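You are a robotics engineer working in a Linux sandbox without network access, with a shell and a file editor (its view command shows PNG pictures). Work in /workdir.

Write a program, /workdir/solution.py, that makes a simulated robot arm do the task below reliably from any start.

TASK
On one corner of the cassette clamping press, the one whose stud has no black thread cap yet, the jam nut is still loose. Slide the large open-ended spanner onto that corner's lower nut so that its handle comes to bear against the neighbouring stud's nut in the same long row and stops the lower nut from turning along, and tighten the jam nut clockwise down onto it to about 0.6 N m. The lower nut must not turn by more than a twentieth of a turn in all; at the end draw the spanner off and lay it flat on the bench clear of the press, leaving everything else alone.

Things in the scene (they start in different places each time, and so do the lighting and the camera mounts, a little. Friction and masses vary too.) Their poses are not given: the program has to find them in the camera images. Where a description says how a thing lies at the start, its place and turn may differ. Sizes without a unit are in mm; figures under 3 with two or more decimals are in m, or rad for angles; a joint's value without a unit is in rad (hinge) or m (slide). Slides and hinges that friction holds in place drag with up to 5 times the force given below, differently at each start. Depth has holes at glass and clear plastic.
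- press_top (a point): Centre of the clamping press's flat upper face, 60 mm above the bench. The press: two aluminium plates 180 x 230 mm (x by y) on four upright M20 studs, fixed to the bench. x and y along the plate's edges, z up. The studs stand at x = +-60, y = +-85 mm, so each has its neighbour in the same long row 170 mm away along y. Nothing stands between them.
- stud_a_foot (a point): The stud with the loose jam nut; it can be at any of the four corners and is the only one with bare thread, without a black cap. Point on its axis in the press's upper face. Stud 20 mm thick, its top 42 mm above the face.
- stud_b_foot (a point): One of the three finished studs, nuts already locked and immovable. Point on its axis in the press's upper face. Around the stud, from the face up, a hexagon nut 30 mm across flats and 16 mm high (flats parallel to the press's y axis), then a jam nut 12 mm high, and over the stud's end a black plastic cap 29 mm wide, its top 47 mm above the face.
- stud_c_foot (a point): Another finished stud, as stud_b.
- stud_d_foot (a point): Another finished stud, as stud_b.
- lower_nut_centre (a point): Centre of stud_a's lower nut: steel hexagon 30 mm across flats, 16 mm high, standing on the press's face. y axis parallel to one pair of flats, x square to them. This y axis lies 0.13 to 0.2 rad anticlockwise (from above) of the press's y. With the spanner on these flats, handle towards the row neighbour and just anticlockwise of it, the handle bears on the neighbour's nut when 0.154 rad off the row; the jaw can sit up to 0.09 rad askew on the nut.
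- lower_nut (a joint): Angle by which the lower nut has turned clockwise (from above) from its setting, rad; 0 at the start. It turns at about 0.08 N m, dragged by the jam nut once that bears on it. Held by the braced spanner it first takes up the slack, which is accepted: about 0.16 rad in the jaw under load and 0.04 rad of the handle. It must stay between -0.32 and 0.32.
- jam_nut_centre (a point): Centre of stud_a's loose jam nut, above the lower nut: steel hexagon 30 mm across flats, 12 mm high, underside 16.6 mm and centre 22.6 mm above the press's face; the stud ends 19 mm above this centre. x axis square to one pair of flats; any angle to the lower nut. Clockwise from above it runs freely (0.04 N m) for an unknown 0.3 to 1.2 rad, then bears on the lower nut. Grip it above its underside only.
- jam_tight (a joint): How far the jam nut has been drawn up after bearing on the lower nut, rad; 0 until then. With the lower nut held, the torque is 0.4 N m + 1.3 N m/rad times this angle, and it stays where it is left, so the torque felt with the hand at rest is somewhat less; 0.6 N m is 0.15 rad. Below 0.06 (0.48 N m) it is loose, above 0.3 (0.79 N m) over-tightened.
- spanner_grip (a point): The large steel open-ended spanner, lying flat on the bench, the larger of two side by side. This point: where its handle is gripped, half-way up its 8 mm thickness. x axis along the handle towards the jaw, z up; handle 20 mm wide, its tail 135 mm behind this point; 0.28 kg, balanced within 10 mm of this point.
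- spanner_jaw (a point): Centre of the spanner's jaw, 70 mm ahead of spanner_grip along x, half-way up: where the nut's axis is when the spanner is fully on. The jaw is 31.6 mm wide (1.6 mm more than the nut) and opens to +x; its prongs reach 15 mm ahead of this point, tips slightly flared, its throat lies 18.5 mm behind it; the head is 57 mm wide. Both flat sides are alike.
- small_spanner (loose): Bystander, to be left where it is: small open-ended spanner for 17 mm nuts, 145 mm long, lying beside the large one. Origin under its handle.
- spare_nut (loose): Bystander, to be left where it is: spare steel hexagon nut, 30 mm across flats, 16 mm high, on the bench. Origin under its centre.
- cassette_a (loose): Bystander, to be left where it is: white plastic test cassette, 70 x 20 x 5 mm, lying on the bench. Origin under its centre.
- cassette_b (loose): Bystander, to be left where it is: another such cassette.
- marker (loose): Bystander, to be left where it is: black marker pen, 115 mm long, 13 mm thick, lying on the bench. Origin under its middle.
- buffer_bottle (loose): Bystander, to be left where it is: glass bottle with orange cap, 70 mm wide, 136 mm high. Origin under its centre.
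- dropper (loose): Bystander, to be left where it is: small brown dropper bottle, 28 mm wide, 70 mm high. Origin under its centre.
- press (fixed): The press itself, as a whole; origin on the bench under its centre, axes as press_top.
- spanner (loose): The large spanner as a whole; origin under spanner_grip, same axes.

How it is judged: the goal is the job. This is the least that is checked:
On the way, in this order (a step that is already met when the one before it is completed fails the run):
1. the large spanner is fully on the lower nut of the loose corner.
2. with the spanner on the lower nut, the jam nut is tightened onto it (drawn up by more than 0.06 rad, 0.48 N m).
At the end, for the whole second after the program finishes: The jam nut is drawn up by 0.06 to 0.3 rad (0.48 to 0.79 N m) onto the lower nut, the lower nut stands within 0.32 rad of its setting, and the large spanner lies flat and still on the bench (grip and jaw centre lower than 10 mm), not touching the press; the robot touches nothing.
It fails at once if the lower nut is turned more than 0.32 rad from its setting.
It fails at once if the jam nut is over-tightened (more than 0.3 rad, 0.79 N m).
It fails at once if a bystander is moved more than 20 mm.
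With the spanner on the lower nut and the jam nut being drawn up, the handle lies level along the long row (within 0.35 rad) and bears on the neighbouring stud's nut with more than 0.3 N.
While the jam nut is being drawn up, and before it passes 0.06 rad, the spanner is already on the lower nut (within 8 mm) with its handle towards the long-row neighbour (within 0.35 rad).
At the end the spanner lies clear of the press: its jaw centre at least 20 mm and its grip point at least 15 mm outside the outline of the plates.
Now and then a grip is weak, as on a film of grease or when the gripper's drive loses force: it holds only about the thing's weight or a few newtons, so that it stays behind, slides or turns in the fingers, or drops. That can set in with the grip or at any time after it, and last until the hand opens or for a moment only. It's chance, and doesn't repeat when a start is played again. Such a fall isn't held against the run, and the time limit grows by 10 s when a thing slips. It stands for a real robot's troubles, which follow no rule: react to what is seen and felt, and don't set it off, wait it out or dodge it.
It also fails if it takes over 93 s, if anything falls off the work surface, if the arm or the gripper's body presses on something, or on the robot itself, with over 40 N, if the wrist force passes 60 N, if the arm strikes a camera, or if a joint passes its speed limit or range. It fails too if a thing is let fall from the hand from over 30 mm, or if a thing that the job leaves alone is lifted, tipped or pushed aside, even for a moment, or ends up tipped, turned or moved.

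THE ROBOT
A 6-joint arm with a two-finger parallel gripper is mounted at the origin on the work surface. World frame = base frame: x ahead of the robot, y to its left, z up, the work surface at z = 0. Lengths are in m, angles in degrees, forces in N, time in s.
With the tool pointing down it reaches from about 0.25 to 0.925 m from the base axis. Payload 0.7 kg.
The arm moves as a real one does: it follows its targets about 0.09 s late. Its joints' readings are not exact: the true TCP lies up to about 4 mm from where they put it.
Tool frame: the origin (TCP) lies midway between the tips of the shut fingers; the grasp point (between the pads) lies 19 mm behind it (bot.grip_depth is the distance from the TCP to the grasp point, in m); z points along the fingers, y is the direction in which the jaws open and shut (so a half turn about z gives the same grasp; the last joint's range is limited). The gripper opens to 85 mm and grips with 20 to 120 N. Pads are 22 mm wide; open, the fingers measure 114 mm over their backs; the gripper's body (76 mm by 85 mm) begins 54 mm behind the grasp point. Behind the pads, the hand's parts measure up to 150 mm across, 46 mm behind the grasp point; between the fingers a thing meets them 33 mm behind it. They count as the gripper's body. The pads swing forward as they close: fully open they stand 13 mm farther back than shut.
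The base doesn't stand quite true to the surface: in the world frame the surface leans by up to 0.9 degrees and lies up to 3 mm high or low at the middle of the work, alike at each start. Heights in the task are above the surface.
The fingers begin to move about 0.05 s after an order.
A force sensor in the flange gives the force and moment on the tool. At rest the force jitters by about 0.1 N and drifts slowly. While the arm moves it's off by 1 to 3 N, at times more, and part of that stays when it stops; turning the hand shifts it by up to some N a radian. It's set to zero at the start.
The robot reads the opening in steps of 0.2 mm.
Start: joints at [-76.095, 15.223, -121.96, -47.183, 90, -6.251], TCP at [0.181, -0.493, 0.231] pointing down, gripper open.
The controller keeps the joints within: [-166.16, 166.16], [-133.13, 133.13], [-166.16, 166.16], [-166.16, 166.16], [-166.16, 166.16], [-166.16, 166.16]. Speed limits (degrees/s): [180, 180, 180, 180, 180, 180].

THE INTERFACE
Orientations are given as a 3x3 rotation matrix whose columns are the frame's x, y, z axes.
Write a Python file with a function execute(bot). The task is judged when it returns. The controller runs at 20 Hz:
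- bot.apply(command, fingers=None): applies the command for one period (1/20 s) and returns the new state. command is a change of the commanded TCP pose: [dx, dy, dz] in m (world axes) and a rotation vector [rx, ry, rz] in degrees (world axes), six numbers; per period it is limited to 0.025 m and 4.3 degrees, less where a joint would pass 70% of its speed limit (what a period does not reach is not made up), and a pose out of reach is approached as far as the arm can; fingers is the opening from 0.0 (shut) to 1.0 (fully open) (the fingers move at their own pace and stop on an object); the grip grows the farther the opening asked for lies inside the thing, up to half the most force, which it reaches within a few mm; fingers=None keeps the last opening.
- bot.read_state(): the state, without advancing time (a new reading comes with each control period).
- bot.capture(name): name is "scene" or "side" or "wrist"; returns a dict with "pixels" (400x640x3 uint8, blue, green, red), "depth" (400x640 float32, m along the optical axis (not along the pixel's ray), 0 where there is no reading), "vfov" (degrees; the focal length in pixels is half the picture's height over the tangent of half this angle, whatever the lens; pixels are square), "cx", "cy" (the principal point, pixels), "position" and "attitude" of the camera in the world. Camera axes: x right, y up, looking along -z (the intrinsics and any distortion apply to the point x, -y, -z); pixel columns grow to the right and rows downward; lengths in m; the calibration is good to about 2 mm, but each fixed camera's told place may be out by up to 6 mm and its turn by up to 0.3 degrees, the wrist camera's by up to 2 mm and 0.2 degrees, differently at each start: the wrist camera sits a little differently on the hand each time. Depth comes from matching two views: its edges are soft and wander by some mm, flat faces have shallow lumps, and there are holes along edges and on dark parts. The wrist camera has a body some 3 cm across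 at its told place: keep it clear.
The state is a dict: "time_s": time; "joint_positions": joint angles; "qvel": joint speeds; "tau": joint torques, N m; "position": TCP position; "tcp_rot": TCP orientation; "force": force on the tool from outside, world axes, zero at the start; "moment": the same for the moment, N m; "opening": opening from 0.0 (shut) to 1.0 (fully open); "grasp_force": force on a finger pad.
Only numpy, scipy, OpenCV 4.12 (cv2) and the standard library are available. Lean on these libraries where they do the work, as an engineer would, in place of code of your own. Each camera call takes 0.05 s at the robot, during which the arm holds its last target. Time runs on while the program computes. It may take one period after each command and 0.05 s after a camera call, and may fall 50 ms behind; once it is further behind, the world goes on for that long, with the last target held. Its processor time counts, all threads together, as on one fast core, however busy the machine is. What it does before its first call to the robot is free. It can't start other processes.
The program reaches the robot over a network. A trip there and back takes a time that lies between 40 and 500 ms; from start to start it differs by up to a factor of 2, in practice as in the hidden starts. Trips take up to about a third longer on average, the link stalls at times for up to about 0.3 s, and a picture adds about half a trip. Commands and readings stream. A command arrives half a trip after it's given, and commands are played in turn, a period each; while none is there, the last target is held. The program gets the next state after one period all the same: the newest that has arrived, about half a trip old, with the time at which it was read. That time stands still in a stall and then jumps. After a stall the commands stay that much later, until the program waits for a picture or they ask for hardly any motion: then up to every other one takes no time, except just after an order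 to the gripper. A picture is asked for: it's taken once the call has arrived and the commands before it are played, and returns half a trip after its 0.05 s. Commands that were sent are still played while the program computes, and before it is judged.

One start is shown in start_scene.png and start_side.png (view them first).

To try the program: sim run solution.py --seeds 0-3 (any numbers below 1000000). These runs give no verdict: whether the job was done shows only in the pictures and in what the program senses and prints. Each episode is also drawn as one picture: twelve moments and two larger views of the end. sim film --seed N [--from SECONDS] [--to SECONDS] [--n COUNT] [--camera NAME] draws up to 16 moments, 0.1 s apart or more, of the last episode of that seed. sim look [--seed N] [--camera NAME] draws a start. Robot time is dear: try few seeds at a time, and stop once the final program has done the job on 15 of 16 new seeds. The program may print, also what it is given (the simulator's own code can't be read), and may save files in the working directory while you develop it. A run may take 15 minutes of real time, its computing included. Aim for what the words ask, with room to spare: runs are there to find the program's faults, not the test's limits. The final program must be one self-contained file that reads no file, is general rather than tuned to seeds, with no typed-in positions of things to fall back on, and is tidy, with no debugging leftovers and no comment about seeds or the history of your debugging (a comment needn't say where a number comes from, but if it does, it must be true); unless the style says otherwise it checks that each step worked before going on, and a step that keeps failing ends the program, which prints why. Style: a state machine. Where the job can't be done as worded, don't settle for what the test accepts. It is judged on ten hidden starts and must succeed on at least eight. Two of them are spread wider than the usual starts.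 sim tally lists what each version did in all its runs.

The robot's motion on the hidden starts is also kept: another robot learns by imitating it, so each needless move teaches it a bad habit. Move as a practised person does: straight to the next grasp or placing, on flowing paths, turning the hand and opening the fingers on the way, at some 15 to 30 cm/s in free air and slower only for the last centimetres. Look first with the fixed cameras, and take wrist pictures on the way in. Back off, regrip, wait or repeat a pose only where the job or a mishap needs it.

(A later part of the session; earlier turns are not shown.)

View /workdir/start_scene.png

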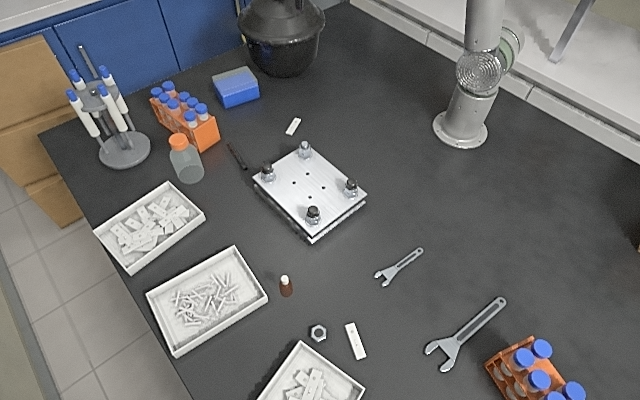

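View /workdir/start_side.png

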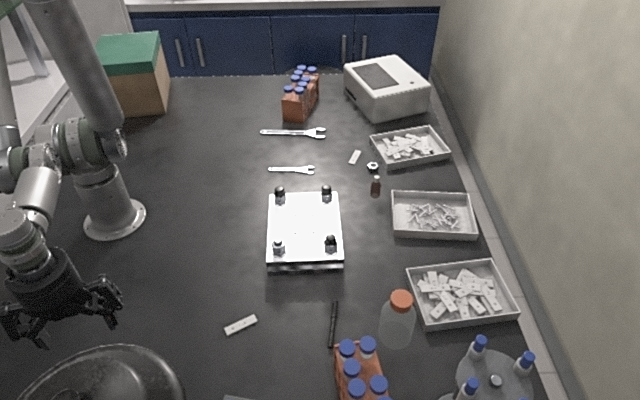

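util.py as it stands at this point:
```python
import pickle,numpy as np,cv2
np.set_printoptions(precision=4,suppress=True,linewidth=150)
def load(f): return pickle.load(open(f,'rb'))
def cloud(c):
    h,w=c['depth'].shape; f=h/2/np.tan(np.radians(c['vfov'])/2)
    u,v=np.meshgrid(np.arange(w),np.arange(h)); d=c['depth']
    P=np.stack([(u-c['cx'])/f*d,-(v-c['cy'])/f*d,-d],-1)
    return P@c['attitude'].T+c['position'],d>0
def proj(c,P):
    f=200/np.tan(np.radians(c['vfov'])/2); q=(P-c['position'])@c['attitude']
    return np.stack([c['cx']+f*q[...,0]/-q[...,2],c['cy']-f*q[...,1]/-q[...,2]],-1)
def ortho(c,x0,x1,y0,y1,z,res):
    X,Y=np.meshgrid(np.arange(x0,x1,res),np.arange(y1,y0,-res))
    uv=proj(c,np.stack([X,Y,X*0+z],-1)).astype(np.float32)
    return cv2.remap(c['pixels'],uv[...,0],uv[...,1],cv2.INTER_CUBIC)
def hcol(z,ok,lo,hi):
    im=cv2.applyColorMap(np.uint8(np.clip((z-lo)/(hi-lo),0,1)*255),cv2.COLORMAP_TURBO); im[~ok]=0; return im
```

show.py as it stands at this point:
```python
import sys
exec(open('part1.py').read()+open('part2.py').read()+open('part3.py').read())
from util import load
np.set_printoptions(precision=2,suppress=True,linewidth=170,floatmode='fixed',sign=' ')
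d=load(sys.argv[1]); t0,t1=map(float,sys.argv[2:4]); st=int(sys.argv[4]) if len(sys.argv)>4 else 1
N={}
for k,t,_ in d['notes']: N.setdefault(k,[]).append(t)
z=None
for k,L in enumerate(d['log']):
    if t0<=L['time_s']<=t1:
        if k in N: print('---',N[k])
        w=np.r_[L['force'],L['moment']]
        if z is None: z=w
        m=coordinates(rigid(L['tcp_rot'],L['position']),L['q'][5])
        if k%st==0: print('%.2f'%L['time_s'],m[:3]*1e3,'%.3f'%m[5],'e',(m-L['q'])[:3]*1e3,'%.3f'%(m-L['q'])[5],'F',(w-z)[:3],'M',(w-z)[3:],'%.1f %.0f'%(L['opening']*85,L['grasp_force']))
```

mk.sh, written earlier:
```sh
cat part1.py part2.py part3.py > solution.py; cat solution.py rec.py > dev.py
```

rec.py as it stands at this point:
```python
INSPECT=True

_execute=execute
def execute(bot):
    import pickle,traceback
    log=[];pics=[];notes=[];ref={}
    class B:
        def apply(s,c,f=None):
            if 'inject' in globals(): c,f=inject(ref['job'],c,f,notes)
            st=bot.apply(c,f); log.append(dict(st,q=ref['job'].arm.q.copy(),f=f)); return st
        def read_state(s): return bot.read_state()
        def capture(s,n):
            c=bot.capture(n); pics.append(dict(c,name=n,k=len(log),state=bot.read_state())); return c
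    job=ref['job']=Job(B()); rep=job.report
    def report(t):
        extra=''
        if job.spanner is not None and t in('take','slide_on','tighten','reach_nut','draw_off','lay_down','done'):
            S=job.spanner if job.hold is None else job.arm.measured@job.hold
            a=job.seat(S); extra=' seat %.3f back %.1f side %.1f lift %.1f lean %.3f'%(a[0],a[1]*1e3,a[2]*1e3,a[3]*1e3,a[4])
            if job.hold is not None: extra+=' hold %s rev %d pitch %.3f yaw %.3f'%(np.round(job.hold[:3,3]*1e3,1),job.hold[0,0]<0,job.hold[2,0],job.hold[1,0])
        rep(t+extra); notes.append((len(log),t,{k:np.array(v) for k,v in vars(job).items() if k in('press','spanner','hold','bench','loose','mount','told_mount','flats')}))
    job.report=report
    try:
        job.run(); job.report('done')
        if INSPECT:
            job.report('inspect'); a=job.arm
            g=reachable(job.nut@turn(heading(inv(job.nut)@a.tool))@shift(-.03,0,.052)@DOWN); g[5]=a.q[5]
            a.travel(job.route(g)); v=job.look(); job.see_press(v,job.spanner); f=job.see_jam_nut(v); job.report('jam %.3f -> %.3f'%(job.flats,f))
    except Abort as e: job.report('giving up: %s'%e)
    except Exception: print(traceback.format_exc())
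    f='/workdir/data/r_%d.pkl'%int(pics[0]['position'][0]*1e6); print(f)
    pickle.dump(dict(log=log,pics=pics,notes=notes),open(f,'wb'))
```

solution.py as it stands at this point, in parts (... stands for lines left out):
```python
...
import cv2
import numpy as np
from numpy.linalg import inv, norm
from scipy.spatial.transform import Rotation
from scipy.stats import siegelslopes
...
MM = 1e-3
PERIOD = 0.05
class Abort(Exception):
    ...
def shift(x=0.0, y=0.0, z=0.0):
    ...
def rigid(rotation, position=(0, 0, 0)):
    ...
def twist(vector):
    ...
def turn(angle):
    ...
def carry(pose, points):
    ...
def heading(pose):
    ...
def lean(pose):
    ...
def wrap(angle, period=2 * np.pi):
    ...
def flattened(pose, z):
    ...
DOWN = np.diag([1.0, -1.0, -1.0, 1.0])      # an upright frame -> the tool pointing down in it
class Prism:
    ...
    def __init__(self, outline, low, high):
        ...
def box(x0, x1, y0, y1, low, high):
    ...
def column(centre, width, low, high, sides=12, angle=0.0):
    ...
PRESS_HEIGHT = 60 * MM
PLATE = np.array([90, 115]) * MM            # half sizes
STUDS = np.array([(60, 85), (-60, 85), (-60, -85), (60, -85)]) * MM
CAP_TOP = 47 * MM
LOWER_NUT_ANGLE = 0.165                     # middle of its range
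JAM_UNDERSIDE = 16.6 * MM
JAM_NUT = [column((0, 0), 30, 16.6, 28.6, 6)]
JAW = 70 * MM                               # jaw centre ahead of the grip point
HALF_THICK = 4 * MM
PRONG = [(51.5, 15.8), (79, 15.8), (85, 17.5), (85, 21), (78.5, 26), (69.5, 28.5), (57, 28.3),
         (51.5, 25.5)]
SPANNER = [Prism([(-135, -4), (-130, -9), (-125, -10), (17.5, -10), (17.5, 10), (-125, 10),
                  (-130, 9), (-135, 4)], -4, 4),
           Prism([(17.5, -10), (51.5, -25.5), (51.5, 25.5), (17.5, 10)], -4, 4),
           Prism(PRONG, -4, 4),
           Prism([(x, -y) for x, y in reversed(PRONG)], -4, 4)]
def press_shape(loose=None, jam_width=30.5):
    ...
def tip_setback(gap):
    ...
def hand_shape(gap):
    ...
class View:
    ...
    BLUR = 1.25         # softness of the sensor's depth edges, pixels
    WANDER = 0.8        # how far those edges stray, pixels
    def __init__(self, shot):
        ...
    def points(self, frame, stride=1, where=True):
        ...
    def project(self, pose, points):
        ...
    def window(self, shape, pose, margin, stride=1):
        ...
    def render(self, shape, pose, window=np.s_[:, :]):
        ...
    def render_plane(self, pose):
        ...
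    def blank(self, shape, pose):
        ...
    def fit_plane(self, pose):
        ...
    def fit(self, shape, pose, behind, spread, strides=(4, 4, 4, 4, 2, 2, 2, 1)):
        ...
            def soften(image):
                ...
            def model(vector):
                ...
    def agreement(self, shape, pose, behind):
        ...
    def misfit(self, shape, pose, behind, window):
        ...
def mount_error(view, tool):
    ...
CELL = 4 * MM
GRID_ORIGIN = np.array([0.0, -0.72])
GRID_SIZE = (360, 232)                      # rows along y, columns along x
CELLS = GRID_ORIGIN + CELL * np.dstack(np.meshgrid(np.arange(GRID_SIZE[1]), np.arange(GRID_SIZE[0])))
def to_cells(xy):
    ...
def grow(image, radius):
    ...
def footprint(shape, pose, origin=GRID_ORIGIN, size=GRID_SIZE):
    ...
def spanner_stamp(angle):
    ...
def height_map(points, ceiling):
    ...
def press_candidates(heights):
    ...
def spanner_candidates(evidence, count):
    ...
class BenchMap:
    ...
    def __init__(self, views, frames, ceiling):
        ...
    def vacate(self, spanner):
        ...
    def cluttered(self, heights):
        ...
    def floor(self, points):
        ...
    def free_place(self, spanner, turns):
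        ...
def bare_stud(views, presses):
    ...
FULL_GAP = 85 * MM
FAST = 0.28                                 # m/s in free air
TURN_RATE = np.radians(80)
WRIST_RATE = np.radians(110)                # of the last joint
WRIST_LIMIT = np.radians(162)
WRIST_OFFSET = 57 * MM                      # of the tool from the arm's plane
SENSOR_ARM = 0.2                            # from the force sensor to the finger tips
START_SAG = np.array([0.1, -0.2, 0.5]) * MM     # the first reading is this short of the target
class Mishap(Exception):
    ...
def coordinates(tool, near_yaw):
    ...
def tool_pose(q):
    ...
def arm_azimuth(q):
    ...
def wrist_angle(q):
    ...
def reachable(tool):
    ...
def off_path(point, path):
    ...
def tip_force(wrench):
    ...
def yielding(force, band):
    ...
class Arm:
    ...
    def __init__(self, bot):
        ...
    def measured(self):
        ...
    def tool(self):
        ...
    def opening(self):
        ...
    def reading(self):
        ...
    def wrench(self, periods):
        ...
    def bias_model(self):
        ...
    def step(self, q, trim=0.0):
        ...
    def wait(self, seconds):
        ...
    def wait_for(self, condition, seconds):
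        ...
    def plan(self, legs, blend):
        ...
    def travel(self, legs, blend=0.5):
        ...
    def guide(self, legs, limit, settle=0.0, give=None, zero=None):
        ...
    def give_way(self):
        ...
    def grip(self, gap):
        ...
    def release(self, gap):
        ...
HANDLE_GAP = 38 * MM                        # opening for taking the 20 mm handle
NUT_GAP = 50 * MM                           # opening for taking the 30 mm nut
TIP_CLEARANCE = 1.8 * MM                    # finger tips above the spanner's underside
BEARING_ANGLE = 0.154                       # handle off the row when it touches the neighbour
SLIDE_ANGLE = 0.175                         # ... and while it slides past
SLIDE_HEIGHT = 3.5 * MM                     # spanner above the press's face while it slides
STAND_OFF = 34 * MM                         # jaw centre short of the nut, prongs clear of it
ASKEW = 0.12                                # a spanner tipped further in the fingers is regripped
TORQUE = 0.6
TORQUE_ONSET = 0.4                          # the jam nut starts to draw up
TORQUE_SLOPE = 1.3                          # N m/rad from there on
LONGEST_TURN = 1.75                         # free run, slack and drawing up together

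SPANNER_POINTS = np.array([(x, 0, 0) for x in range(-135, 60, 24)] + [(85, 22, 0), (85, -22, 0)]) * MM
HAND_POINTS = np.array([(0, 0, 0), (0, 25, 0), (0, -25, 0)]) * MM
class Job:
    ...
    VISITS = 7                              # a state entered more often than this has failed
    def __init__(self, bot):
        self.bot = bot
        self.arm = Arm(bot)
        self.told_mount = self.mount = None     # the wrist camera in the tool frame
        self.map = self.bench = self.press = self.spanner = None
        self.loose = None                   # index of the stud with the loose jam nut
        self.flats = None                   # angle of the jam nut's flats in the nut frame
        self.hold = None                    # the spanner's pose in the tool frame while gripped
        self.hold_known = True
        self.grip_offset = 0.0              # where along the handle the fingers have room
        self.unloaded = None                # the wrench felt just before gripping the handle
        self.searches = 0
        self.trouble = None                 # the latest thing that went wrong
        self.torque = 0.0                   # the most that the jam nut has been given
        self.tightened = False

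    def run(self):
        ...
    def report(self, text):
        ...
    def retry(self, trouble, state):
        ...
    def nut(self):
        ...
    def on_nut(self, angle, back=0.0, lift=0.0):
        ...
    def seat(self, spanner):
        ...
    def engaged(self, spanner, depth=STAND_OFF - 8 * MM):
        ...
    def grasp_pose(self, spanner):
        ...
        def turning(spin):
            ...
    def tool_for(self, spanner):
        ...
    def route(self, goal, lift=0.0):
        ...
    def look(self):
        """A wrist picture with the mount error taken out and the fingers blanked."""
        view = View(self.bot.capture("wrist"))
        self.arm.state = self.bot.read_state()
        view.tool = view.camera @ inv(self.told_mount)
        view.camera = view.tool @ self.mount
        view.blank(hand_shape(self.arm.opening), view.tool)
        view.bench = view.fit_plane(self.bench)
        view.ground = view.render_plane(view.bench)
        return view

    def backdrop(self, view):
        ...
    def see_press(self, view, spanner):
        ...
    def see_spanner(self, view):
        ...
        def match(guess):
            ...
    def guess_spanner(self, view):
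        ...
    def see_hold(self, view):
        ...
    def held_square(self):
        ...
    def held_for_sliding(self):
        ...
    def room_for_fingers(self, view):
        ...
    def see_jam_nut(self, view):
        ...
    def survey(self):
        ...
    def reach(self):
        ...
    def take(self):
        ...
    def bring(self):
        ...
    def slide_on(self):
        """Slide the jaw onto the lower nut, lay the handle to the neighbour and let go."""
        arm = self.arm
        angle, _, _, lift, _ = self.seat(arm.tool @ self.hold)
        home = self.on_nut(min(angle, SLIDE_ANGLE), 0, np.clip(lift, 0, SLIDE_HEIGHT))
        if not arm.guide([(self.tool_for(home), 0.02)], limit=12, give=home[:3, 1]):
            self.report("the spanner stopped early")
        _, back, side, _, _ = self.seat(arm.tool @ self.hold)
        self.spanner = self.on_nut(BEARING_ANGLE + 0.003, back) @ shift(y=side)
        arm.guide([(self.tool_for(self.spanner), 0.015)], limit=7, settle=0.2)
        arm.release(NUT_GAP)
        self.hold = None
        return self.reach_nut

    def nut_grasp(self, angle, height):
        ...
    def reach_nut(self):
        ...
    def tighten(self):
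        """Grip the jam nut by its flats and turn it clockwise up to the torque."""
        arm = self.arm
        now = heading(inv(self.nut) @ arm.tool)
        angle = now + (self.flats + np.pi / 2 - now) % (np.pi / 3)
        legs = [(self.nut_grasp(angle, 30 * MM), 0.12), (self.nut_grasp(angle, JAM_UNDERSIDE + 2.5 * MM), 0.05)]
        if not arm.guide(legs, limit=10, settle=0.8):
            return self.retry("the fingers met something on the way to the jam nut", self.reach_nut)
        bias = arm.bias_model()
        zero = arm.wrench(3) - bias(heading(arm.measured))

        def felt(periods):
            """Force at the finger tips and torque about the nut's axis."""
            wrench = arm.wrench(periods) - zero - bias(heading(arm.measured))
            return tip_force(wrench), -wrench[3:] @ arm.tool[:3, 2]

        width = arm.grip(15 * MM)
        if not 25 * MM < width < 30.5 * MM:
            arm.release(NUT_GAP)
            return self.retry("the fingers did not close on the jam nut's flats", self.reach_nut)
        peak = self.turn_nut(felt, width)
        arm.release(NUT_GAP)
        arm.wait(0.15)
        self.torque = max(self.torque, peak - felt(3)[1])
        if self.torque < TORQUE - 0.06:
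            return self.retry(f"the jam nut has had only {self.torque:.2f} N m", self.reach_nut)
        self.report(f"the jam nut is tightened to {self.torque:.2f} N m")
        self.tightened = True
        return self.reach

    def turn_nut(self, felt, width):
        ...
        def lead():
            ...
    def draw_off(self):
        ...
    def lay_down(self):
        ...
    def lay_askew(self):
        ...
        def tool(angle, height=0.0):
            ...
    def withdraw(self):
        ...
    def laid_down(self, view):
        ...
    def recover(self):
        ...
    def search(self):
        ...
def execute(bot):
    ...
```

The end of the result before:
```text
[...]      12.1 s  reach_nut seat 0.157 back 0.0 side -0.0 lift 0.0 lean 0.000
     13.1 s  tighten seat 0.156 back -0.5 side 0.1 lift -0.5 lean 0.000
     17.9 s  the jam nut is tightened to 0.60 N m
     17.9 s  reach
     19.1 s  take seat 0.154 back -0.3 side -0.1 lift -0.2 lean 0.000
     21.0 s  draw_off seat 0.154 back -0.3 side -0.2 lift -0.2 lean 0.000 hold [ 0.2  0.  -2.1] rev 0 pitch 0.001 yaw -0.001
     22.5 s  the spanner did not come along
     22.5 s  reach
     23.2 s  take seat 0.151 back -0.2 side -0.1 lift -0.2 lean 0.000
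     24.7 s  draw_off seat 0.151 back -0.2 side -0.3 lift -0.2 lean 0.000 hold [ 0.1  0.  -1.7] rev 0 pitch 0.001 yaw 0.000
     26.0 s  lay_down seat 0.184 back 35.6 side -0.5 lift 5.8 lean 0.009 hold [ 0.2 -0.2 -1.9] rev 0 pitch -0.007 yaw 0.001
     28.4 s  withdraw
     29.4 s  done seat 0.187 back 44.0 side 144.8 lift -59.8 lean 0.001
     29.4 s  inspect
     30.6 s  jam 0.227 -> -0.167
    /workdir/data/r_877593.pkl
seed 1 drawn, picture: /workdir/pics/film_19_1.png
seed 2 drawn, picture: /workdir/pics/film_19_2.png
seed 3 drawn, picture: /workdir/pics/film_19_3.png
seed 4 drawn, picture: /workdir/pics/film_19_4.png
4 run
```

```bash
cd /workdir; cat > insp.py <<'E'
import sys
exec(open('part1.py').read()+open('part2.py').read()+open('part3.py').read())
from util import load
ims=[];plot=np.full((500,1200,3),255,np.uint8)
for t in np.arange(0,.9,.1): cv2.line(plot,(0,int(470-t*550)),(1200,int(470-t*550)),(200,200,200)); cv2.putText(plot,'%.1f'%t,(0,int(470-t*550)),0,.4,(0,0,0))
for a in range(0,1200,100): cv2.line(plot,(a,0),(a,500),(220,220,220))
for n,f in enumerate(sys.argv[1:]):
    d=load(f); p=d['pics'][-1]; g=d['notes'][-1][2]
    if not d['notes'][-1][1].startswith('jam'): continue
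    v=View(p); tool=v.camera@inv(g['told_mount']); v.camera=tool@g['mount']; v.blank(hand_shape(.038),tool)
    k=int(g['loose']); P=g['press']; nut=P@shift(*STUDS[k]); jam=float(d['notes'][-1][1].split()[-1])+np.pi/2
    base=[box(-90,90,-115,115,-60,0),column(STUDS[k],19,28,42),column(STUDS[k],30,16.6,28.6,6,jam),column(STUDS[k],37,0,.8)]
    bg=np.maximum(v.render(base,P),v.render_plane(g['bench'])); LN=[column((0,0),30,0,16,6)]
    an=np.radians(np.arange(-30,30,2.5)); w=v.window(LN,nut,4); m=np.array([v.misfit(LN,nut@turn(a),bg,w) for a in an])
    low=np.angle(np.maximum(m.mean()-m,0)@np.exp(6j*an))/6
    c=v.project(nut,[[0,0,.02]])[0].astype(int)-60; S=4
    im=cv2.resize(p['pixels'][c[1]:c[1]+120,c[0]:c[0]+120],None,fx=S,fy=S,interpolation=cv2.INTER_CUBIC); im=cv2.normalize(im,None,0,255,cv2.NORM_MINMAX)
    for q in v.project(nut@turn(low),LN[0].corners): cv2.circle(im,tuple(np.int32((q-c+.5)*S)),2,(0,0,255),-1)
    ims.append(im)
    k1=[x[0] for x in d['notes'] if 'tightened' in x[1]][0]; k0=[x[0] for x in d['notes'] if x[1]=='tighten'][-1]
    L=d['log'][k0:k1]; tq=np.array([-l['moment']@l['tcp_rot'][:,2] for l in L]); tq-=tq[-3:].mean(); yaw=np.unwrap([heading(l['tcp_rot']) for l in L]); gr=np.array([l['grasp_force']>40 for l in L])
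    pts=np.c_[1150+(yaw[-1]-yaw)*1000,470-tq*550][gr]; cv2.polylines(plot,[np.int32(pts)],False,[(255,0,0),(0,150,0),(0,0,255),(0,0,0),(200,0,200),(0,160,200)][n%6],1,cv2.LINE_AA)
    print(f,'lower nut now %.3f (set at 0.13..0.20) -> turned %.2f..%.2f'%(low,.13-low,.2-low),'jam %.3f'%(jam-np.pi/2),'turn %.2f peak %.2f'%(np.ptp(yaw[gr]),tq.max()))
cv2.imwrite('m.png',np.vstack([cv2.resize(np.hstack(ims[:4]),(1600,1600//len(ims[:4]))),cv2.resize(plot,(1600,666))]))
E
python3 insp.py data/r_864530.pkl data/r_880807.pkl data/r_880019.pkl data/r_877593.pkl; python3 show.py data/r_877593.pkl 20.6 26.2 2;  python3 show.py data/r_880807.pkl 5.3 11.8 3
```

View /workdir/m.png

```text
data/r_864530.pkl lower nut now 0.007 (set at 0.13..0.20) -> turned 0.12..0.19 jam -0.187 turn 0.73 peak 0.59
data/r_880807.pkl lower nut now 0.044 (set at 0.13..0.20) -> turned 0.09..0.16 jam -0.213 turn 0.75 peak 0.61
data/r_880019.pkl lower nut now 0.050 (set at 0.13..0.20) -> turned 0.08..0.15 jam -0.200 turn 1.30 peak 0.61
data/r_877593.pkl lower nut now 0.027 (set at 0.13..0.20) -> turned 0.10..0.17 jam -0.167 turn 1.52 peak 0.60
20.62 [509.63 -44.55  62.29] 1.627 e [ 0.03 -0.82  0.27] -0.002 F [ 0.00  0.00  0.00] M [ 0.00  0.00  0.00] 38.1 0
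20.73 [509.56 -44.04  61.98] 1.628 e [-0.04 -0.30 -0.04] -0.001 F [-0.49  0.08 -0.12] M [ 0.01  0.01  0.00] 37.3 0
20.82 [509.55 -43.92  61.93] 1.628 e [-0.05 -0.19 -0.09] -0.001 F [-0.54  0.10 -0.38] M [-0.00  0.02 -0.00] 24.7 0
20.92 [509.72 -43.93  62.17] 1.628 e [ 0.11 -0.20  0.15] -0.001 F [-5.57  0.46 10.26] M [ 0.09  0.92  0.00] 17.6 59
--- ['draw_off']
21.02 [509.72 -43.93  62.17] 1.628 e [ 0.11 -0.20  0.14] -0.001 F [-5.90  0.60 10.22] M [ 0.07  0.93  0.00] 17.6 59
21.12 [509.62 -43.91  62.02] 1.628 e [ 0.19  0.40 -0.04] -0.001 F [-1.17 -0.31 -3.25] M [-0.09  0.02 -0.03] 18.6 37
21.22 [509.59 -43.90  62.01] 1.629 e [ 0.09  2.95 -0.23] 0.000 F [ 0.08 -0.46 -2.01] M [-0.08 -0.16 -0.06] 19.0 26
21.32 [509.62 -44.59  62.05] 1.634 e [-0.11  6.13 -0.46] 0.005 F [ 1.72  2.30 -0.25] M [ 0.39 -0.35 -0.09] 19.0 26
21.42 [509.64 -47.93  62.21] 1.634 e [-0.32  6.78 -0.59] 0.005 F [ 9.40  3.26 -0.37] M [ 0.47 -1.76 -0.10] 19.0 25
21.52 [509.90 -52.61  62.37] 1.633 e [-0.56  6.06 -0.71] 0.005 F [ 7.12  3.19 -0.09] M [ 0.46 -1.51 -0.09] 19.0 25
21.62 [510.11 -56.28  62.29] 1.633 e [-1.01  6.35 -1.08] 0.004 F [ 6.03  2.85 -0.44] M [ 0.44 -1.27 -0.08] 19.0 25
21.72 [510.33 -60.11  62.16] 1.633 e [-1.42  6.49 -1.53] 0.004 F [ 4.65  2.65  0.04] M [ 0.42 -1.03 -0.08] 19.0 25
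21.82 [510.57 -64.31  61.98] 1.634 e [-2.18  6.39 -2.33] 0.001 F [ 3.33  2.88 -0.04] M [ 0.41 -0.73 -0.10] 19.0 25
21.93 [510.89 -68.69  61.56] 1.640 e [-3.60  6.28 -3.91] -0.005 F [-1.36  2.69  0.34] M [ 0.36 -0.02 -0.16] 19.0 26
22.02 [512.36 -73.67  62.75] 1.651 e [-3.69  4.80 -3.85] -0.007 F [-1.14  3.57 -1.35] M [ 0.26  0.22 -0.10] 19.0 24
22.12 [514.72 -77.61  65.17] 1.660 e [-1.88  2.19 -1.85] -0.003 F [-2.63  0.85 -2.28] M [ 0.12  0.41 -0.00] 19.0 19
22.39 [516.33 -79.44  67.14] 1.663 e [-0.30  0.45  0.09] 0.000 F [-2.17  1.27 -2.07] M [ 0.08  0.44  0.04] 17.9 25
22.49 [516.78 -79.64  67.37] 1.663 e [ 0.15  0.24  0.33] 0.000 F [-0.62  0.89 -0.27] M [ 0.02  0.01 -0.00] 31.0 0
--- ['the spanner did not come along', 'reach']
22.59 [517.04 -80.03  67.62] 1.663 e [ 0.41 -0.15  0.06] 0.000 F [-0.40  0.31 -1.03] M [ 0.02  0.02  0.01] 38.1 0
22.69 [517.33 -80.23  68.83] 1.663 e [ 0.70 -0.35 -6.24] -0.000 F [ 0.38 -0.04 -1.74] M [ 0.01 -0.02  0.01] 38.1 0
22.79 [515.76 -79.82  76.59] 1.663 e [ -0.55  -2.18 -16.70] -0.000 F [-1.51  1.09 -1.55] M [ 0.02  0.02  0.01] 38.1 0
22.89 [515.53 -78.76  94.79] 1.659 e [  0.80 -12.24 -13.45] -0.004 F [-0.12 -2.51 -0.57] M [-0.05  0.01 -0.00] 38.1 0
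23.00 [516.32 -67.97 111.58] 1.655 e [  3.60 -15.66  -0.50] -0.007 F [-1.00 -0.16  0.63] M [-0.03  0.02 -0.00] 38.1 0
23.09 [516.56 -55.71 115.64] 1.658 e [ 4.65 -9.07  3.44] -0.004 F [-1.05  0.54 -0.20] M [ 0.05  0.00  0.01] 38.1 0
--- ['take']
23.56 [512.29 -46.86 112.99] 1.662 e [ 0.52 -0.63  1.32] 0.001 F [ 0.20 -0.14 -0.24] M [-0.02 -0.02 -0.00] 38.1 0
23.66 [511.26 -46.08 111.73] 1.658 e [ 0.46 -0.62  6.59] 0.010 F [-1.23 -0.77  0.05] M [-0.01  0.04 -0.01] 38.1 0
23.76 [511.11 -45.33 104.95] 1.644 e [ 1.55 -0.93 12.93] 0.013 F [-0.58 -0.29  0.40] M [-0.01  0.02 -0.00] 38.1 0
23.86 [509.80 -44.50  91.61] 1.631 e [ 0.46 -0.45 11.92] 0.004 F [ 0.56  0.23 -0.68] M [ 0.02  0.02  0.01] 38.1 0
23.96 [508.88 -44.12  78.88] 1.627 e [-0.53 -0.16  7.84] 0.001 F [-0.11 -1.12 -1.44] M [-0.01  0.01  0.00] 38.1 0
24.06 [508.77 -43.98  70.39] 1.627 e [-0.68 -0.07  3.95] -0.000 F [ 0.81  0.11  0.08] M [-0.01 -0.00 -0.01] 38.1 0
24.16 [509.30 -43.98  66.00] 1.627 e [-0.18 -0.10  2.58] -0.000 F [ 0.34 -0.04 -0.15] M [-0.01  0.01 -0.01] 38.1 0
24.26 [509.71 -44.00  63.48] 1.627 e [ 0.22 -0.13  1.36] -0.000 F [-0.30  0.46 -0.68] M [ 0.01 -0.00  0.00] 38.1 0
24.36 [509.64 -43.97  62.34] 1.627 e [ 0.15 -0.11  0.33] -0.000 F [-0.29  0.50 -1.00] M [ 0.02  0.02 -0.01] 38.1 0
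24.46 [509.40 -43.92  62.22] 1.627 e [-0.09 -0.06  0.21] -0.000 F [-0.37  0.69 -0.40] M [ 0.02  0.01 -0.00] 38.1 0
24.56 [509.41 -43.93  62.23] 1.627 e [-0.08 -0.06  0.22] -0.000 F [-0.48  0.74 -0.46] M [ 0.01  0.00  0.00] 24.7 0
24.66 [509.70 -43.96  62.52] 1.627 e [ 0.21 -0.09  0.51] 0.000 F [-3.17  2.02  7.05] M [ 0.31  0.65  0.03] 17.6 60
--- ['draw_off']
24.76 [509.69 -43.96  62.52] 1.627 e [ 0.20 -0.09  0.51] 0.000 F [-2.88  2.08  6.87] M [ 0.29  0.64  0.02] 17.6 60
24.87 [509.69 -43.96  62.52] 1.627 e [ 0.30  0.47  0.46] 0.000 F [-3.14  1.69  6.38] M [ 0.29  0.64  0.02] 17.6 60
24.97 [509.69 -43.96  62.52] 1.627 e [ 0.28  3.01  0.25] 0.000 F [-3.12  1.60  6.68] M [ 0.29  0.64 -0.00] 17.6 60
25.06 [509.72 -44.24  62.53] 1.631 e [ 0.21  6.61 -0.07] 0.004 F [ 0.16  4.75  4.83] M [ 0.86  0.04 -0.07] 17.6 60
25.16 [509.58 -47.06  62.55] 1.633 e [-0.08  7.78 -0.39] 0.006 F [ 8.30  2.87 -2.68] M [ 0.38 -1.52 -0.16] 17.6 59
25.27 [509.48 -51.79  62.69] 1.632 e [-0.51  7.01 -0.59] 0.006 F [ 8.56  2.95 -3.81] M [ 0.33 -1.65 -0.07] 17.6 59
25.36 [509.48 -55.52  62.65] 1.632 e [-1.22  7.24 -0.97] 0.006 F [ 6.89  2.22 -2.78] M [ 0.28 -1.31  0.02] 17.6 59
25.47 [509.55 -59.70  62.39] 1.632 e [-1.79  7.03 -1.60] 0.005 F [ 2.17  1.38 -1.23] M [ 0.26 -0.59  0.10] 17.6 60
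25.57 [510.11 -64.11  62.31] 1.633 e [-2.21  6.72 -2.36] 0.001 F [ 0.16  1.51  3.61] M [ 0.33 -0.04  0.04] 17.6 60
25.66 [510.99 -69.00  62.31] 1.638 e [-2.89  6.12 -3.57] -0.007 F [-0.68  1.31 -1.23] M [ 0.13 -0.04 -0.00] 17.6 60
25.76 [512.03 -74.25  63.25] 1.648 e [-3.28  4.31 -3.73] -0.009 F [-1.18 -0.45 -3.80] M [ 0.02  0.03 -0.01] 17.6 59
25.86 [514.20 -78.26  65.67] 1.657 e [-1.64  1.56 -1.72] -0.004 F [-0.19 -0.30 -3.71] M [ 0.03 -0.01  0.01] 17.6 59
--- ['lay_down']
26.19 [515.90 -79.65  67.87] 1.661 e [ 0.03  0.24  0.18] -0.000 F [ 0.12  0.83 -4.22] M [ 0.07  0.01  0.01] 17.6 59
5.32 [ 489.23  194.01    4.42] -0.050 e [-0.20  0.01  0.01] 0.000 F [ 0.00  0.00  0.00] M [ 0.00  0.00  0.00] 38.1 0
5.47 [ 489.44  194.05    4.49] -0.050 e [ 0.01  0.05  0.08] 0.000 F [-0.76 -0.12  0.69] M [-0.01  0.01 -0.01] 24.7 0
5.62 [ 489.91  194.15    4.87] -0.050 e [ 0.47  0.16  0.47] 0.000 F [-1.30 -0.49  1.41] M [-0.08  0.10 -0.01] 17.6 60
--- ['bring']
5.77 [ 489.91  194.15    4.87] -0.050 e [ 0.48  0.16 -1.03] 0.000 F [-1.26 -0.57  1.44] M [-0.08  0.10 -0.01] 17.6 60
5.92 [ 488.49  193.77    7.03] -0.045 e [ -0.54   2.08 -14.24] -0.011 F [-1.07 -1.05 -5.29] M [-0.02  0.12 -0.02] 17.6 59
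6.07 [ 487.95  188.92   29.33] 0.011 e [  1.77  13.36 -17.46] -0.059 F [-2.07  1.24 -2.14] M [ 0.13  0.04 -0.02] 17.6 59
6.22 [ 485.03  166.12   54.55] 0.162 e [  4.16  20.59 -12.04] -0.101 F [ 0.50  0.71 -3.00] M [ 0.05  0.06  0.01] 17.6 60
6.37 [ 479.44  133.75   73.02] 0.363 e [  4.30  20.64 -11.63] -0.109 F [-0.85  3.81 -3.41] M [-0.03  0.07  0.00] 17.6 60
6.52 [ 473.86  100.95   90.97] 0.572 e [  4.44  20.26 -11.73] -0.110 F [-0.07 -0.40 -3.61] M [-0.03  0.05  0.00] 17.6 60
6.67 [ 468.40   68.35  109.01] 0.781 e [  4.71  20.08 -10.42] -0.110 F [-2.90 -0.49 -5.05] M [-0.03  0.04  0.03] 17.6 60
6.82 [ 463.26   35.78  123.86] 0.991 e [ 5.29 19.92 -4.79] -0.110 F [ 1.58  2.01 -1.45] M [-0.05  0.03  0.02] 17.6 60
6.97 [ 457.78    3.18  129.65] 1.200 e [ 5.54 19.70 -0.61] -0.110 F [-1.35  0.14 -2.80] M [-0.06  0.01  0.03] 17.6 60
7.12 [451.59 -28.51 129.48] 1.402 e [ 4.32 16.21 -0.97] -0.091 F [ 0.05  0.86 -2.32] M [-0.12  0.02  0.04] 17.6 60
7.27 [447.54 -50.95 129.40] 1.537 e [ 2.44  6.01 -1.14] -0.034 F [-2.89 -1.81 -1.34] M [-0.18 -0.00  0.05] 17.6 60
7.73 [445.03 -57.46 130.21] 1.579 e [ 0.07  0.59  0.14] 0.001 F [-2.52 -0.01 -3.67] M [-0.06 -0.01  0.04] 15.7 62
7.88 [446.06 -58.23 129.23] 1.583 e [  0.23   2.00  11.28] 0.000 F [-3.54 -0.69 -1.34] M [-0.04 -0.02  0.03] 15.7 62
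8.03 [447.84 -62.43 113.36] 1.582 e [  0.53   0.24  14.75] 0.004 F [-3.13  0.24 -2.37] M [-0.20 -0.00  0.03] 15.7 63
8.18 [448.33 -64.26  94.00] 1.575 e [-0.31  0.12 11.98] 0.008 F [-2.82 -1.10 -1.96] M [-0.18  0.00  0.05] 15.7 62
8.33 [449.15 -65.10  79.82] 1.566 e [-0.28  0.98  5.57] 0.006 F [-2.43 -0.22 -3.01] M [-0.19 -0.00  0.03] 15.7 62
8.48 [449.44 -66.69  73.63] 1.560 e [-0.53  1.04  3.42] 0.004 F [-1.71 -0.77 -2.51] M [-0.17 -0.00  0.03] 15.7 62
8.63 [449.28 -67.91  69.42] 1.555 e [-0.96  0.64  1.23] 0.002 F [-2.38 -0.95 -2.44] M [-0.12 -0.02  0.01] 15.7 63
8.78 [449.00 -68.12  67.94] 1.553 e [-1.26  0.46 -0.19] 0.000 F [-2.42 -0.36 -2.72] M [-0.10 -0.04  0.00] 15.7 64
8.93 [449.41 -68.30  68.08] 1.553 e [-0.85  0.27 -0.05] 0.000 F [-2.20 -0.10 -2.85] M [-0.09  0.02  0.04] 15.7 64
--- ['slide_on']
9.08 [450.40 -68.69  68.42] 1.553 e [ 0.15 -0.06  0.29] 0.000 F [-2.74  0.27 -2.50] M [-0.10  0.00  0.05] 15.7 64
9.23 [450.24 -69.08  68.12] 1.552 e [ 0.01  1.05  0.01] -0.001 F [-2.61  0.26 -2.56] M [-0.06 -0.01  0.03] 15.7 64
9.38 [450.19 -71.43  68.11] 1.552 e [ 0.02  1.65  0.03] -0.001 F [-3.60  0.42 -1.92] M [-0.09 -0.01  0.04] 15.7 64
9.53 [450.45 -74.60  68.11] 1.552 e [ 0.34  1.48  0.07] -0.001 F [-2.91 -0.58 -2.26] M [-0.09 -0.02  0.02] 15.7 64
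9.68 [450.02 -77.49  67.84] 1.553 e [-0.03  1.58 -0.16] -0.001 F [-1.98  0.34 -2.28] M [-0.07 -0.01  0.03] 15.7 64
9.83 [449.89 -80.39  67.63] 1.553 e [-0.10  1.68 -0.33] -0.000 F [-2.45  0.60 -2.62] M [-0.08 -0.01  0.05] 15.7 64
9.98 [449.81 -83.35  67.46] 1.553 e [-0.11  1.73 -0.47] -0.000 F [-2.72 -0.07 -2.35] M [-0.07 -0.01  0.02] 15.7 64
10.13 [449.65 -86.38  67.30] 1.553 e [-0.22  1.70 -0.59] -0.000 F [-2.22 -0.32 -2.66] M [-0.06 -0.01  0.04] 15.7 64
10.28 [449.54 -89.38  67.17] 1.553 e [-0.26  1.69 -0.69] -0.000 F [-2.55  0.38 -2.59] M [-0.06 -0.01  0.03] 15.7 64
10.43 [449.46 -92.38  67.06] 1.553 e [-0.29  1.69 -0.76] -0.000 F [-2.57 -0.04 -2.15] M [-0.06 -0.02  0.04] 15.7 64
10.58 [449.51 -95.43  67.36] 1.553 e [-0.18  1.59 -0.42] -0.000 F [-2.17 -0.22 -2.69] M [-0.08 -0.01  0.02] 15.7 64
10.73 [449.68 -98.08  67.84] 1.553 e [ 0.02  0.44  0.07] -0.000 F [-2.35  0.63 -2.80] M [-0.10 -0.01  0.04] 15.7 64
10.88 [449.64 -98.78  67.87] 1.553 e [-0.09 -0.21  0.30] 0.001 F [-2.94 -0.32 -2.88] M [-0.08 -0.01  0.02] 15.7 64
11.03 [449.65 -98.79  67.88] 1.550 e [-0.67 -0.23  1.87] 0.006 F [-2.71 -0.40 -2.96] M [-0.09  0.03  0.04] 15.7 64
11.18 [450.92 -99.32  67.20] 1.540 e [ 0.01 -0.75  2.72] 0.004 F [-2.66 -0.04 -2.09] M [-0.09  0.02  0.05] 15.7 64
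11.33 [451.51 -99.55  65.82] 1.535 e [ 0.54 -0.98  1.54] -0.000 F [-6.38  0.66  8.10] M [ 0.32  0.58  0.06] 15.7 66
11.48 [451.55 -99.56  65.79] 1.535 e [ 0.04 -0.02 -0.03] -0.000 F [-7.35  1.01  9.77] M [ 0.42  0.80  0.12] 15.7 67
11.63 [451.55 -99.56  65.79] 1.535 e [ 0.04 -0.01 -0.03] -0.000 F [-7.67  0.94  9.64] M [ 0.42  0.80  0.13] 15.7 67
--- ['reach_nut']
11.78 [451.78 -99.68  65.83] 1.535 e [ 0.27 -0.13  0.01] -0.000 F [-2.31 -0.56  1.01] M [-0.07 -0.02  0.03] 36.4 0
```

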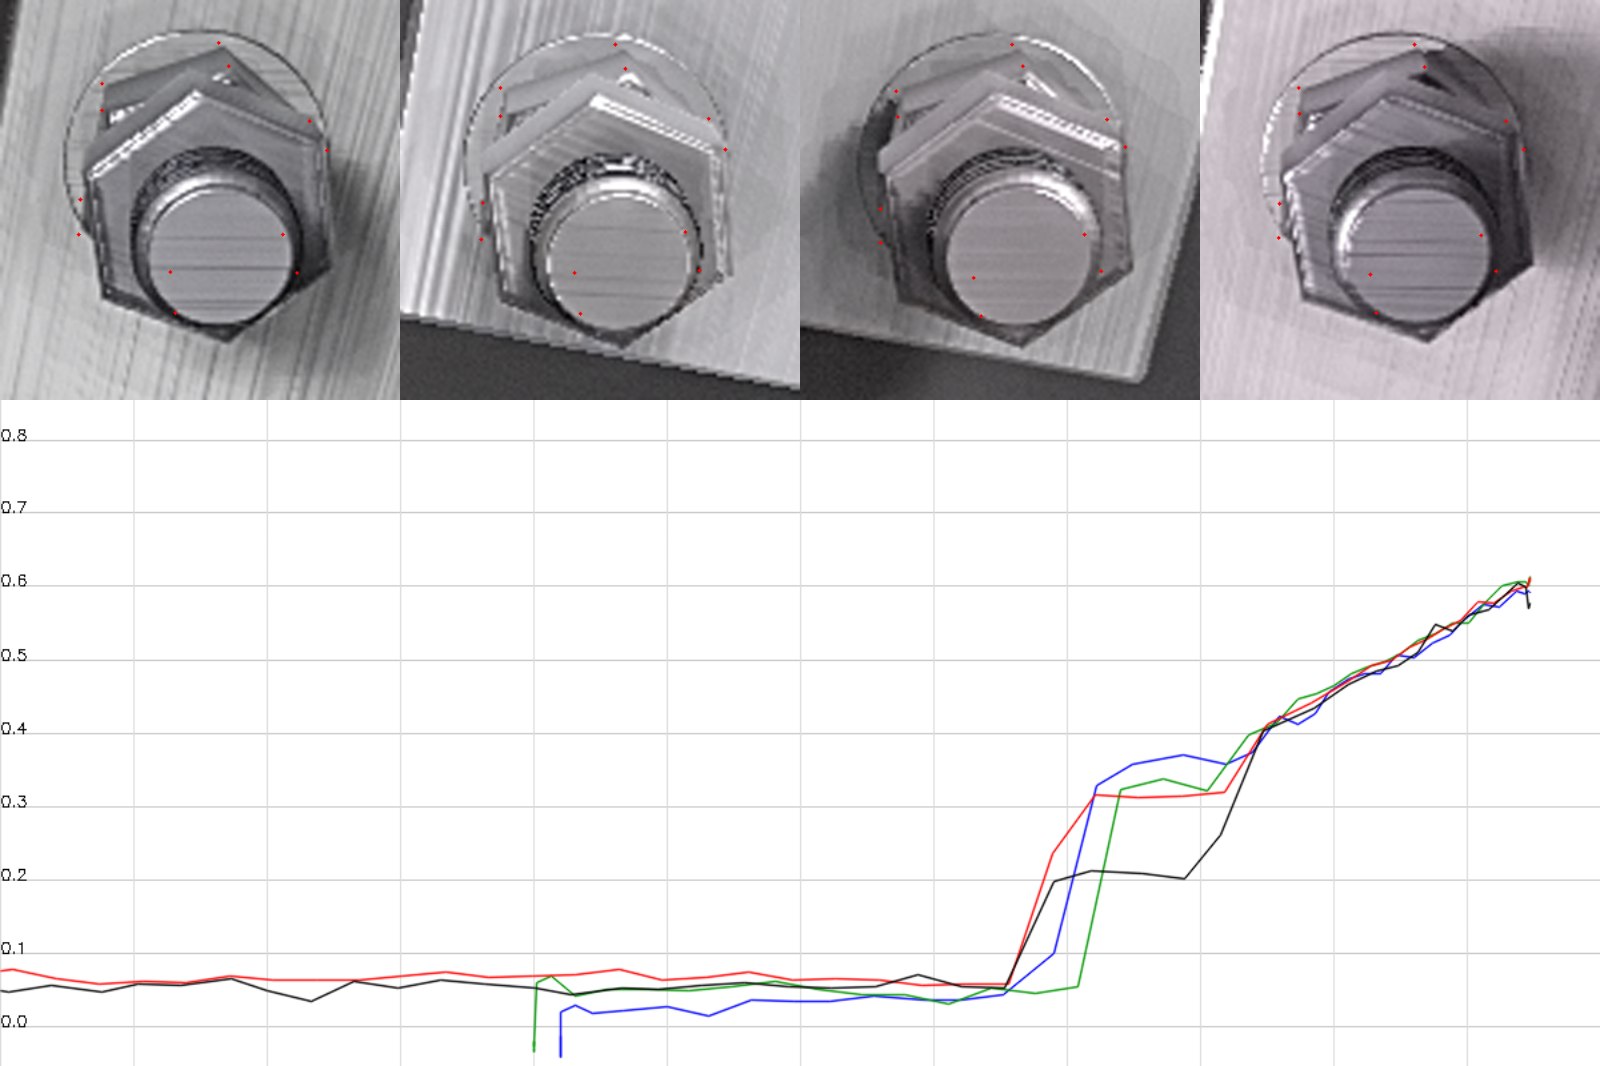

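```bash
cd /workdir; sed -i 's/self.on_nut(BEARING_ANGLE + 0.003, back)/self.on_nut(BEARING_ANGLE - 0.002, back)/; s/^TORQUE = 0.6$/TORQUE = 0.61/; s/self.torque < TORQUE - 0.06/self.torque < TORQUE - 0.07/' part3.py
cat > inj.py <<'E'

_inj={}
def inject(job,c,f,notes):
    if job.map is None: return c,f
    if 'plan' not in _inj:
        import json
        _inj['plan']=json.load(open('/workdir/inj.json')).get(str(job._id),[])
    name=[n for n in notes if hasattr(job,n[1].split()[0]) ][-1]
    _inj['k']=_inj.get('k',0)+1
    for p in _inj['plan']:
        state,after,dur,gap=p[:4]
        if len(p)==4 and name[1]==state and job._n()-name[0]>=after*20: p.append(_inj['k']); print('   INJECT',p, np.round(job.arm.q[:3],3))
        if len(p)==5 and _inj['k']-p[4]<dur*20 and f*85<gap: f=gap/85
    return c,f
E
python3 - <<'E'
s=open('/workdir/rec.py').read()
s=s.replace("c=bot.capture(n);","c=bot.capture(n); job._n=lambda:len(log); job._id=getattr(job,'_id',int(c['position'][0]*1e6));").replace("INSPECT=True","INSPECT=False")
open('/workdir/rec.py','w').write(s)
E
echo 'cat dev.py inj.py > devinj.py' >> mk.sh; sh mk.sh
cat > inj.json <<'E'
{"863097":[["bring",0.8,0.3,30]],"855992":[["bring",1.3,0.3,30]],"895050":[["bring",0.6,0.5,19.6]],"869172":[["tighten",2.2,1.5,29.5],["lay_down",0.8,0.3,30]]}
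E
sim run devinj.py --seeds 6-9
```

```text
seed 6: ran (35.39 s, 2.32 s of it while the program computed)
  peaks (forces smoothed over 0.04 s; joint_speed as a share of its limit): {'wrist_N': 12.01, 'joint_speed': 0.43}
  printed:
      0.0 s  survey
      0.0 s  reach
      4.2 s  take seat 2.563 back 107.7 side -185.4 lift -63.6 lean 0.004
      5.7 s  bring
       INJECT ['bring', 0.8, 0.3, 30, 112] [0.484 0.164 0.085]
      7.2 s  the spanner slipped
      7.2 s  recover
      7.4 s  reach
      8.0 s  the spanner lies elsewhere
      8.0 s  reach
      9.5 s  take seat 1.747 back -74.4 side -134.0 lift -60.2 lean 0.001
     10.9 s  bring
     14.1 s  slide_on seat 0.175 back 30.1 side -0.1 lift 3.9 lean 0.002 hold [-0.8 -0.  -1.9] rev 1 pitch -0.010 yaw -0.000
     16.8 s  reach_nut seat 0.152 back -0.0 side 0.0 lift 0.0 lean 0.000
     17.9 s  tighten seat 0.157 back -0.6 side -0.3 lift -0.3 lean 0.000
     21.9 s  the jam nut is tightened to 0.60 N m
     21.9 s  reach
     22.8 s  take seat 0.154 back -0.3 side 0.1 lift -0.3 lean 0.000
     24.2 s  draw_off seat 0.154 back -0.3 side -0.1 lift -0.3 lean 0.000 hold [-0.5  0.  -1.7] rev 1 pitch -0.003 yaw 0.000
     25.4 s  lay_down seat 0.189 back 35.2 side -0.1 lift 0.1 lean 0.002 hold [-1.2 -0.1  2.9] rev 1 pitch -0.004 yaw 0.002
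     26.1 s  the spanner slipped
     26.1 s  recover
     26.2 s  reach
     26.9 s  the spanner lies elsewhere
     26.9 s  reach
     27.8 s  take seat 0.153 back -0.3 side -0.0 lift -0.2 lean 0.000
     29.2 s  draw_off seat 0.153 back -0.3 side -0.2 lift -0.2 lean 0.000 hold [-0.4  0.  -1.7] rev 1 pitch -0.002 yaw 0.001
     30.4 s  lay_down seat 0.184 back 36.2 side 0.1 lift 5.4 lean 0.007 hold [-0.4 -0.3 -1.7] rev 1 pitch -0.010 yaw -0.001
     33.0 s  withdraw
     34.0 s  done seat 0.187 back -156.4 side -125.4 lift -60.8 lean 0.001
    /workdir/data/r_863097.pkl
seed 7: ran (34.99 s, 2.23 s of it while the program computed)
  peaks (forces smoothed over 0.04 s; joint_speed as a share of its limit): {'wrist_N': 14.46, 'joint_speed': 0.57}
  printed:
      0.0 s  survey
      0.0 s  reach
      4.2 s  take seat 1.188 back -44.1 side -140.4 lift -60.1 lean 0.001
      5.7 s  bring
       INJECT ['bring', 1.3, 0.3, 30, 119] [ 0.496 -0.031  0.135]
      7.4 s  the spanner has shifted in the fingers
      7.4 s  lay_down seat 0.201 back 39.2 side 1.6 lift 71.0 lean 0.004 hold [-0.8  0.  -1.5] rev 1 pitch -0.004 yaw 0.000
      8.2 s  the spanner slipped
      8.2 s  recover
      8.3 s  reach
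      9.0 s  take seat 0.159 back 42.6 side -0.8 lift -0.5 lean 0.000
     11.0 s  bring
     11.9 s  the spanner slipped
     11.9 s  recover
     12.0 s  reach
     12.8 s  take seat 0.310 back 37.9 side 23.3 lift -0.4 lean 0.000
     14.5 s  bring
     16.8 s  slide_on seat 0.175 back 30.4 side -0.1 lift 4.0 lean 0.002 hold [-0.3 -0.  -2.1] rev 1 pitch -0.008 yaw 0.002
     19.5 s  reach_nut seat 0.152 back -0.0 side 0.0 lift -0.0 lean 0.000
     20.6 s  tighten seat 0.160 back -0.9 side 0.6 lift -0.3 lean 0.000
     25.7 s  the jam nut is tightened to 0.79 N m
     25.7 s  reach
     27.1 s  take seat 0.152 back -0.9 side -0.1 lift -0.3 lean 0.000
     28.9 s  draw_off seat 0.152 back -0.9 side -0.3 lift -0.3 lean 0.000 hold [-0.   0.  -1.7] rev 1 pitch -0.002 yaw 0.001
     30.2 s  lay_down seat 0.188 back 34.8 side 0.4 lift 5.1 lean 0.010 hold [-0.   0.  -1.9] rev 1 pitch -0.010 yaw 0.001
     32.6 s  withdraw
     33.6 s  done seat 0.186 back 33.0 side 151.5 lift -59.7 lean 0.000
    /workdir/data/r_855992.pkl
seed 8: ran (41.9 s, 1.89 s of it while the program computed)
  peaks (forces smoothed over 0.04 s; joint_speed as a share of its limit): {'wrist_N': 17.68, 'joint_speed': 0.57}
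  printed:
      0.0 s  survey
      0.0 s  reach
      4.4 s  take seat -2.293 back 200.9 side 53.9 lift -58.5 lean 0.006
      6.0 s  bring
       INJECT ['bring', 0.6, 0.5, 19.6, 110] [0.418 0.206 0.068]
      9.9 s  slide_on seat 0.175 back 29.8 side -0.3 lift 4.2 lean 0.002 hold [ 0.5  0.1 -2. ] rev 0 pitch -0.006 yaw -0.000
     12.7 s  reach_nut seat 0.152 back -0.0 side 0.0 lift 0.0 lean 0.000
     13.7 s  tighten seat 0.154 back -0.8 side -0.4 lift -0.5 lean 0.000
     18.2 s  the jam nut is tightened to 0.60 N m
     18.2 s  reach
     19.5 s  take seat 0.152 back -0.4 side -0.1 lift -0.1 lean 0.000
     21.0 s  draw_off seat 0.152 back -0.4 side 0.0 lift -0.1 lean 0.000 hold [ 0.4  0.  -2.1] rev 0 pitch 0.001 yaw -0.000
     22.3 s  lay_down seat 0.186 back 35.9 side -0.1 lift 5.1 lean 0.011 hold [ 0.5  0.1 -2. ] rev 0 pitch -0.008 yaw -0.001
     25.1 s  the hand ran into something
     25.1 s  recover
     25.9 s  lay_down seat 0.189 back 27.2 side 266.7 lift -57.4 lean 0.002 hold [ 0.6  0.2 -2.1] rev 0 pitch -0.009 yaw -0.001
     27.6 s  the hand ran into something
     27.6 s  recover
     28.5 s  lay_down seat -0.077 back 93.2 side 240.4 lift -55.7 lean 0.003 hold [ 0.4  0.  -2.1] rev 0 pitch -0.008 yaw 0.001
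     30.0 s  the hand ran into something
     30.0 s  recover
     31.0 s  lay_down seat -0.077 back 93.0 side 240.6 lift -56.4 lean 0.005 hold [ 0.5  0.1 -2.1] rev 0 pitch -0.008 yaw -0.000
     32.5 s  the hand ran into something
     32.5 s  recover
     33.4 s  lay_down seat -0.080 back 93.5 side 240.4 lift -55.7 lean 0.005 hold [ 0.5  0.  -2.1] rev 0 pitch -0.009 yaw 0.000
     34.9 s  the hand ran into something
     34.9 s  recover
     35.8 s  lay_down seat -0.081 back 95.0 side 238.0 lift -33.5 lean 0.008 hold [ 0.7  0.1 -2.1] rev 0 pitch -0.007 yaw -0.000
     37.3 s  the hand ran into something
     37.3 s  recover
     38.1 s  lay_down seat -0.082 back 94.1 side 239.2 lift -57.2 lean 0.006 hold [ 0.6  0.1 -2.1] rev 0 pitch -0.009 yaw -0.001
     39.6 s  the hand ran into something
     39.6 s  recover
     40.5 s  giving up: the step 'lay_down' keeps failing, last because the hand ran into something
    /workdir/data/r_895050.pkl
seed 9: ran (42.38 s, 2.14 s of it while the program computed)
  peaks (forces smoothed over 0.04 s; joint_speed as a share of its limit): {'wrist_N': 36.68, 'joint_speed': 0.57}
  printed:
      0.0 s  survey
      0.0 s  reach
      4.2 s  take seat -1.897 back -392.4 side -312.3 lift -62.3 lean 0.006
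      5.8 s  bring
      9.5 s  slide_on seat 0.175 back 29.9 side -0.3 lift 3.2 lean 0.002 hold [-0.5 -0.1 -1.9] rev 1 pitch -0.008 yaw -0.001
     12.0 s  reach_nut seat 0.152 back 0.0 side 0.0 lift 0.0 lean 0.000
     13.0 s  tighten seat 0.158 back -0.7 side 0.4 lift -0.3 lean 0.000
       INJECT ['tighten', 2.2, 1.5, 29.5, 276] [ 0.596 -0.173  0.08 ]
     17.8 s  the jam nut is tightened to 0.60 N m
     17.8 s  reach
     19.1 s  take seat 0.152 back -0.4 side -0.2 lift -0.2 lean 0.000
     20.5 s  draw_off seat 0.152 back -0.4 side -0.0 lift -0.2 lean 0.000 hold [-0.   0.  -1.8] rev 1 pitch -0.001 yaw -0.000
     21.7 s  lay_down seat 0.187 back 36.0 side -0.7 lift 5.8 lean 0.007 hold [-0.  -0.1 -1.7] rev 1 pitch -0.009 yaw 0.001
       INJECT ['lay_down', 0.8, 0.3, 30, 410] [ 0.497 -0.048  0.134]
     23.4 s  the spanner slipped
     23.4 s  recover
     23.5 s  reach
     24.2 s  the spanner lies elsewhere
     24.2 s  reach
     25.8 s  take seat -0.762 back -182.9 side -302.7 lift -59.0 lean 0.002
     27.2 s  lay_down seat -0.762 back -182.9 side -302.0 lift -59.0 lean 0.002 hold [-0.5  0.  -1.8] rev 1 pitch -0.003 yaw 0.000
     28.6 s  the hand ran into something
     28.6 s  recover
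     29.5 s  lay_down seat -0.761 back -173.6 side -304.4 lift -34.4 lean 0.008 hold [-0.5  0.1 -2.3] rev 1 pitch -0.009 yaw 0.001
     30.9 s  the hand ran into something
     30.9 s  recover
     31.8 s  lay_down seat -0.762 back -173.6 side -304.0 lift -34.7 lean 0.004 hold [-0.5  0.  -2.3] rev 1 pitch -0.009 yaw 0.001
     33.2 s  the hand ran into something
     33.2 s  recover
     34.1 s  lay_down seat -0.761 back -173.1 side -303.8 lift -34.8 lean 0.003 hold [-0.5  0.  -2.3] rev 1 pitch -0.008 yaw 0.001
     35.5 s  the hand ran into something
     35.5 s  recover
     36.3 s  lay_down seat -0.760 back -173.0 side -304.2 lift -34.7 lean 0.001 hold [-0.5 -0.  -2.3] rev 1 pitch -0.008 yaw 0.000
     37.8 s  the hand ran into something
     37.8 s  recover
     38.6 s  lay_down seat -0.760 back -172.6 side -304.1 lift -34.8 lean 0.002 hold [-0.5 -0.1 -2.3] rev 1 pitch -0.008 yaw -0.000
     40.1 s  the hand ran into something
     40.1 s  recover
     41.0 s  giving up: the step 'lay_down' keeps failing, last because the hand ran into something
    /workdir/data/r_869172.pkl
seed 6 drawn, picture: /workdir/pics/film_23_6.png
seed 7 drawn, picture: /workdir/pics/film_23_7.png
seed 8 drawn, picture: /workdir/pics/film_23_8.png
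seed 9 drawn, picture: /workdir/pics/film_23_9.png
4 run
```

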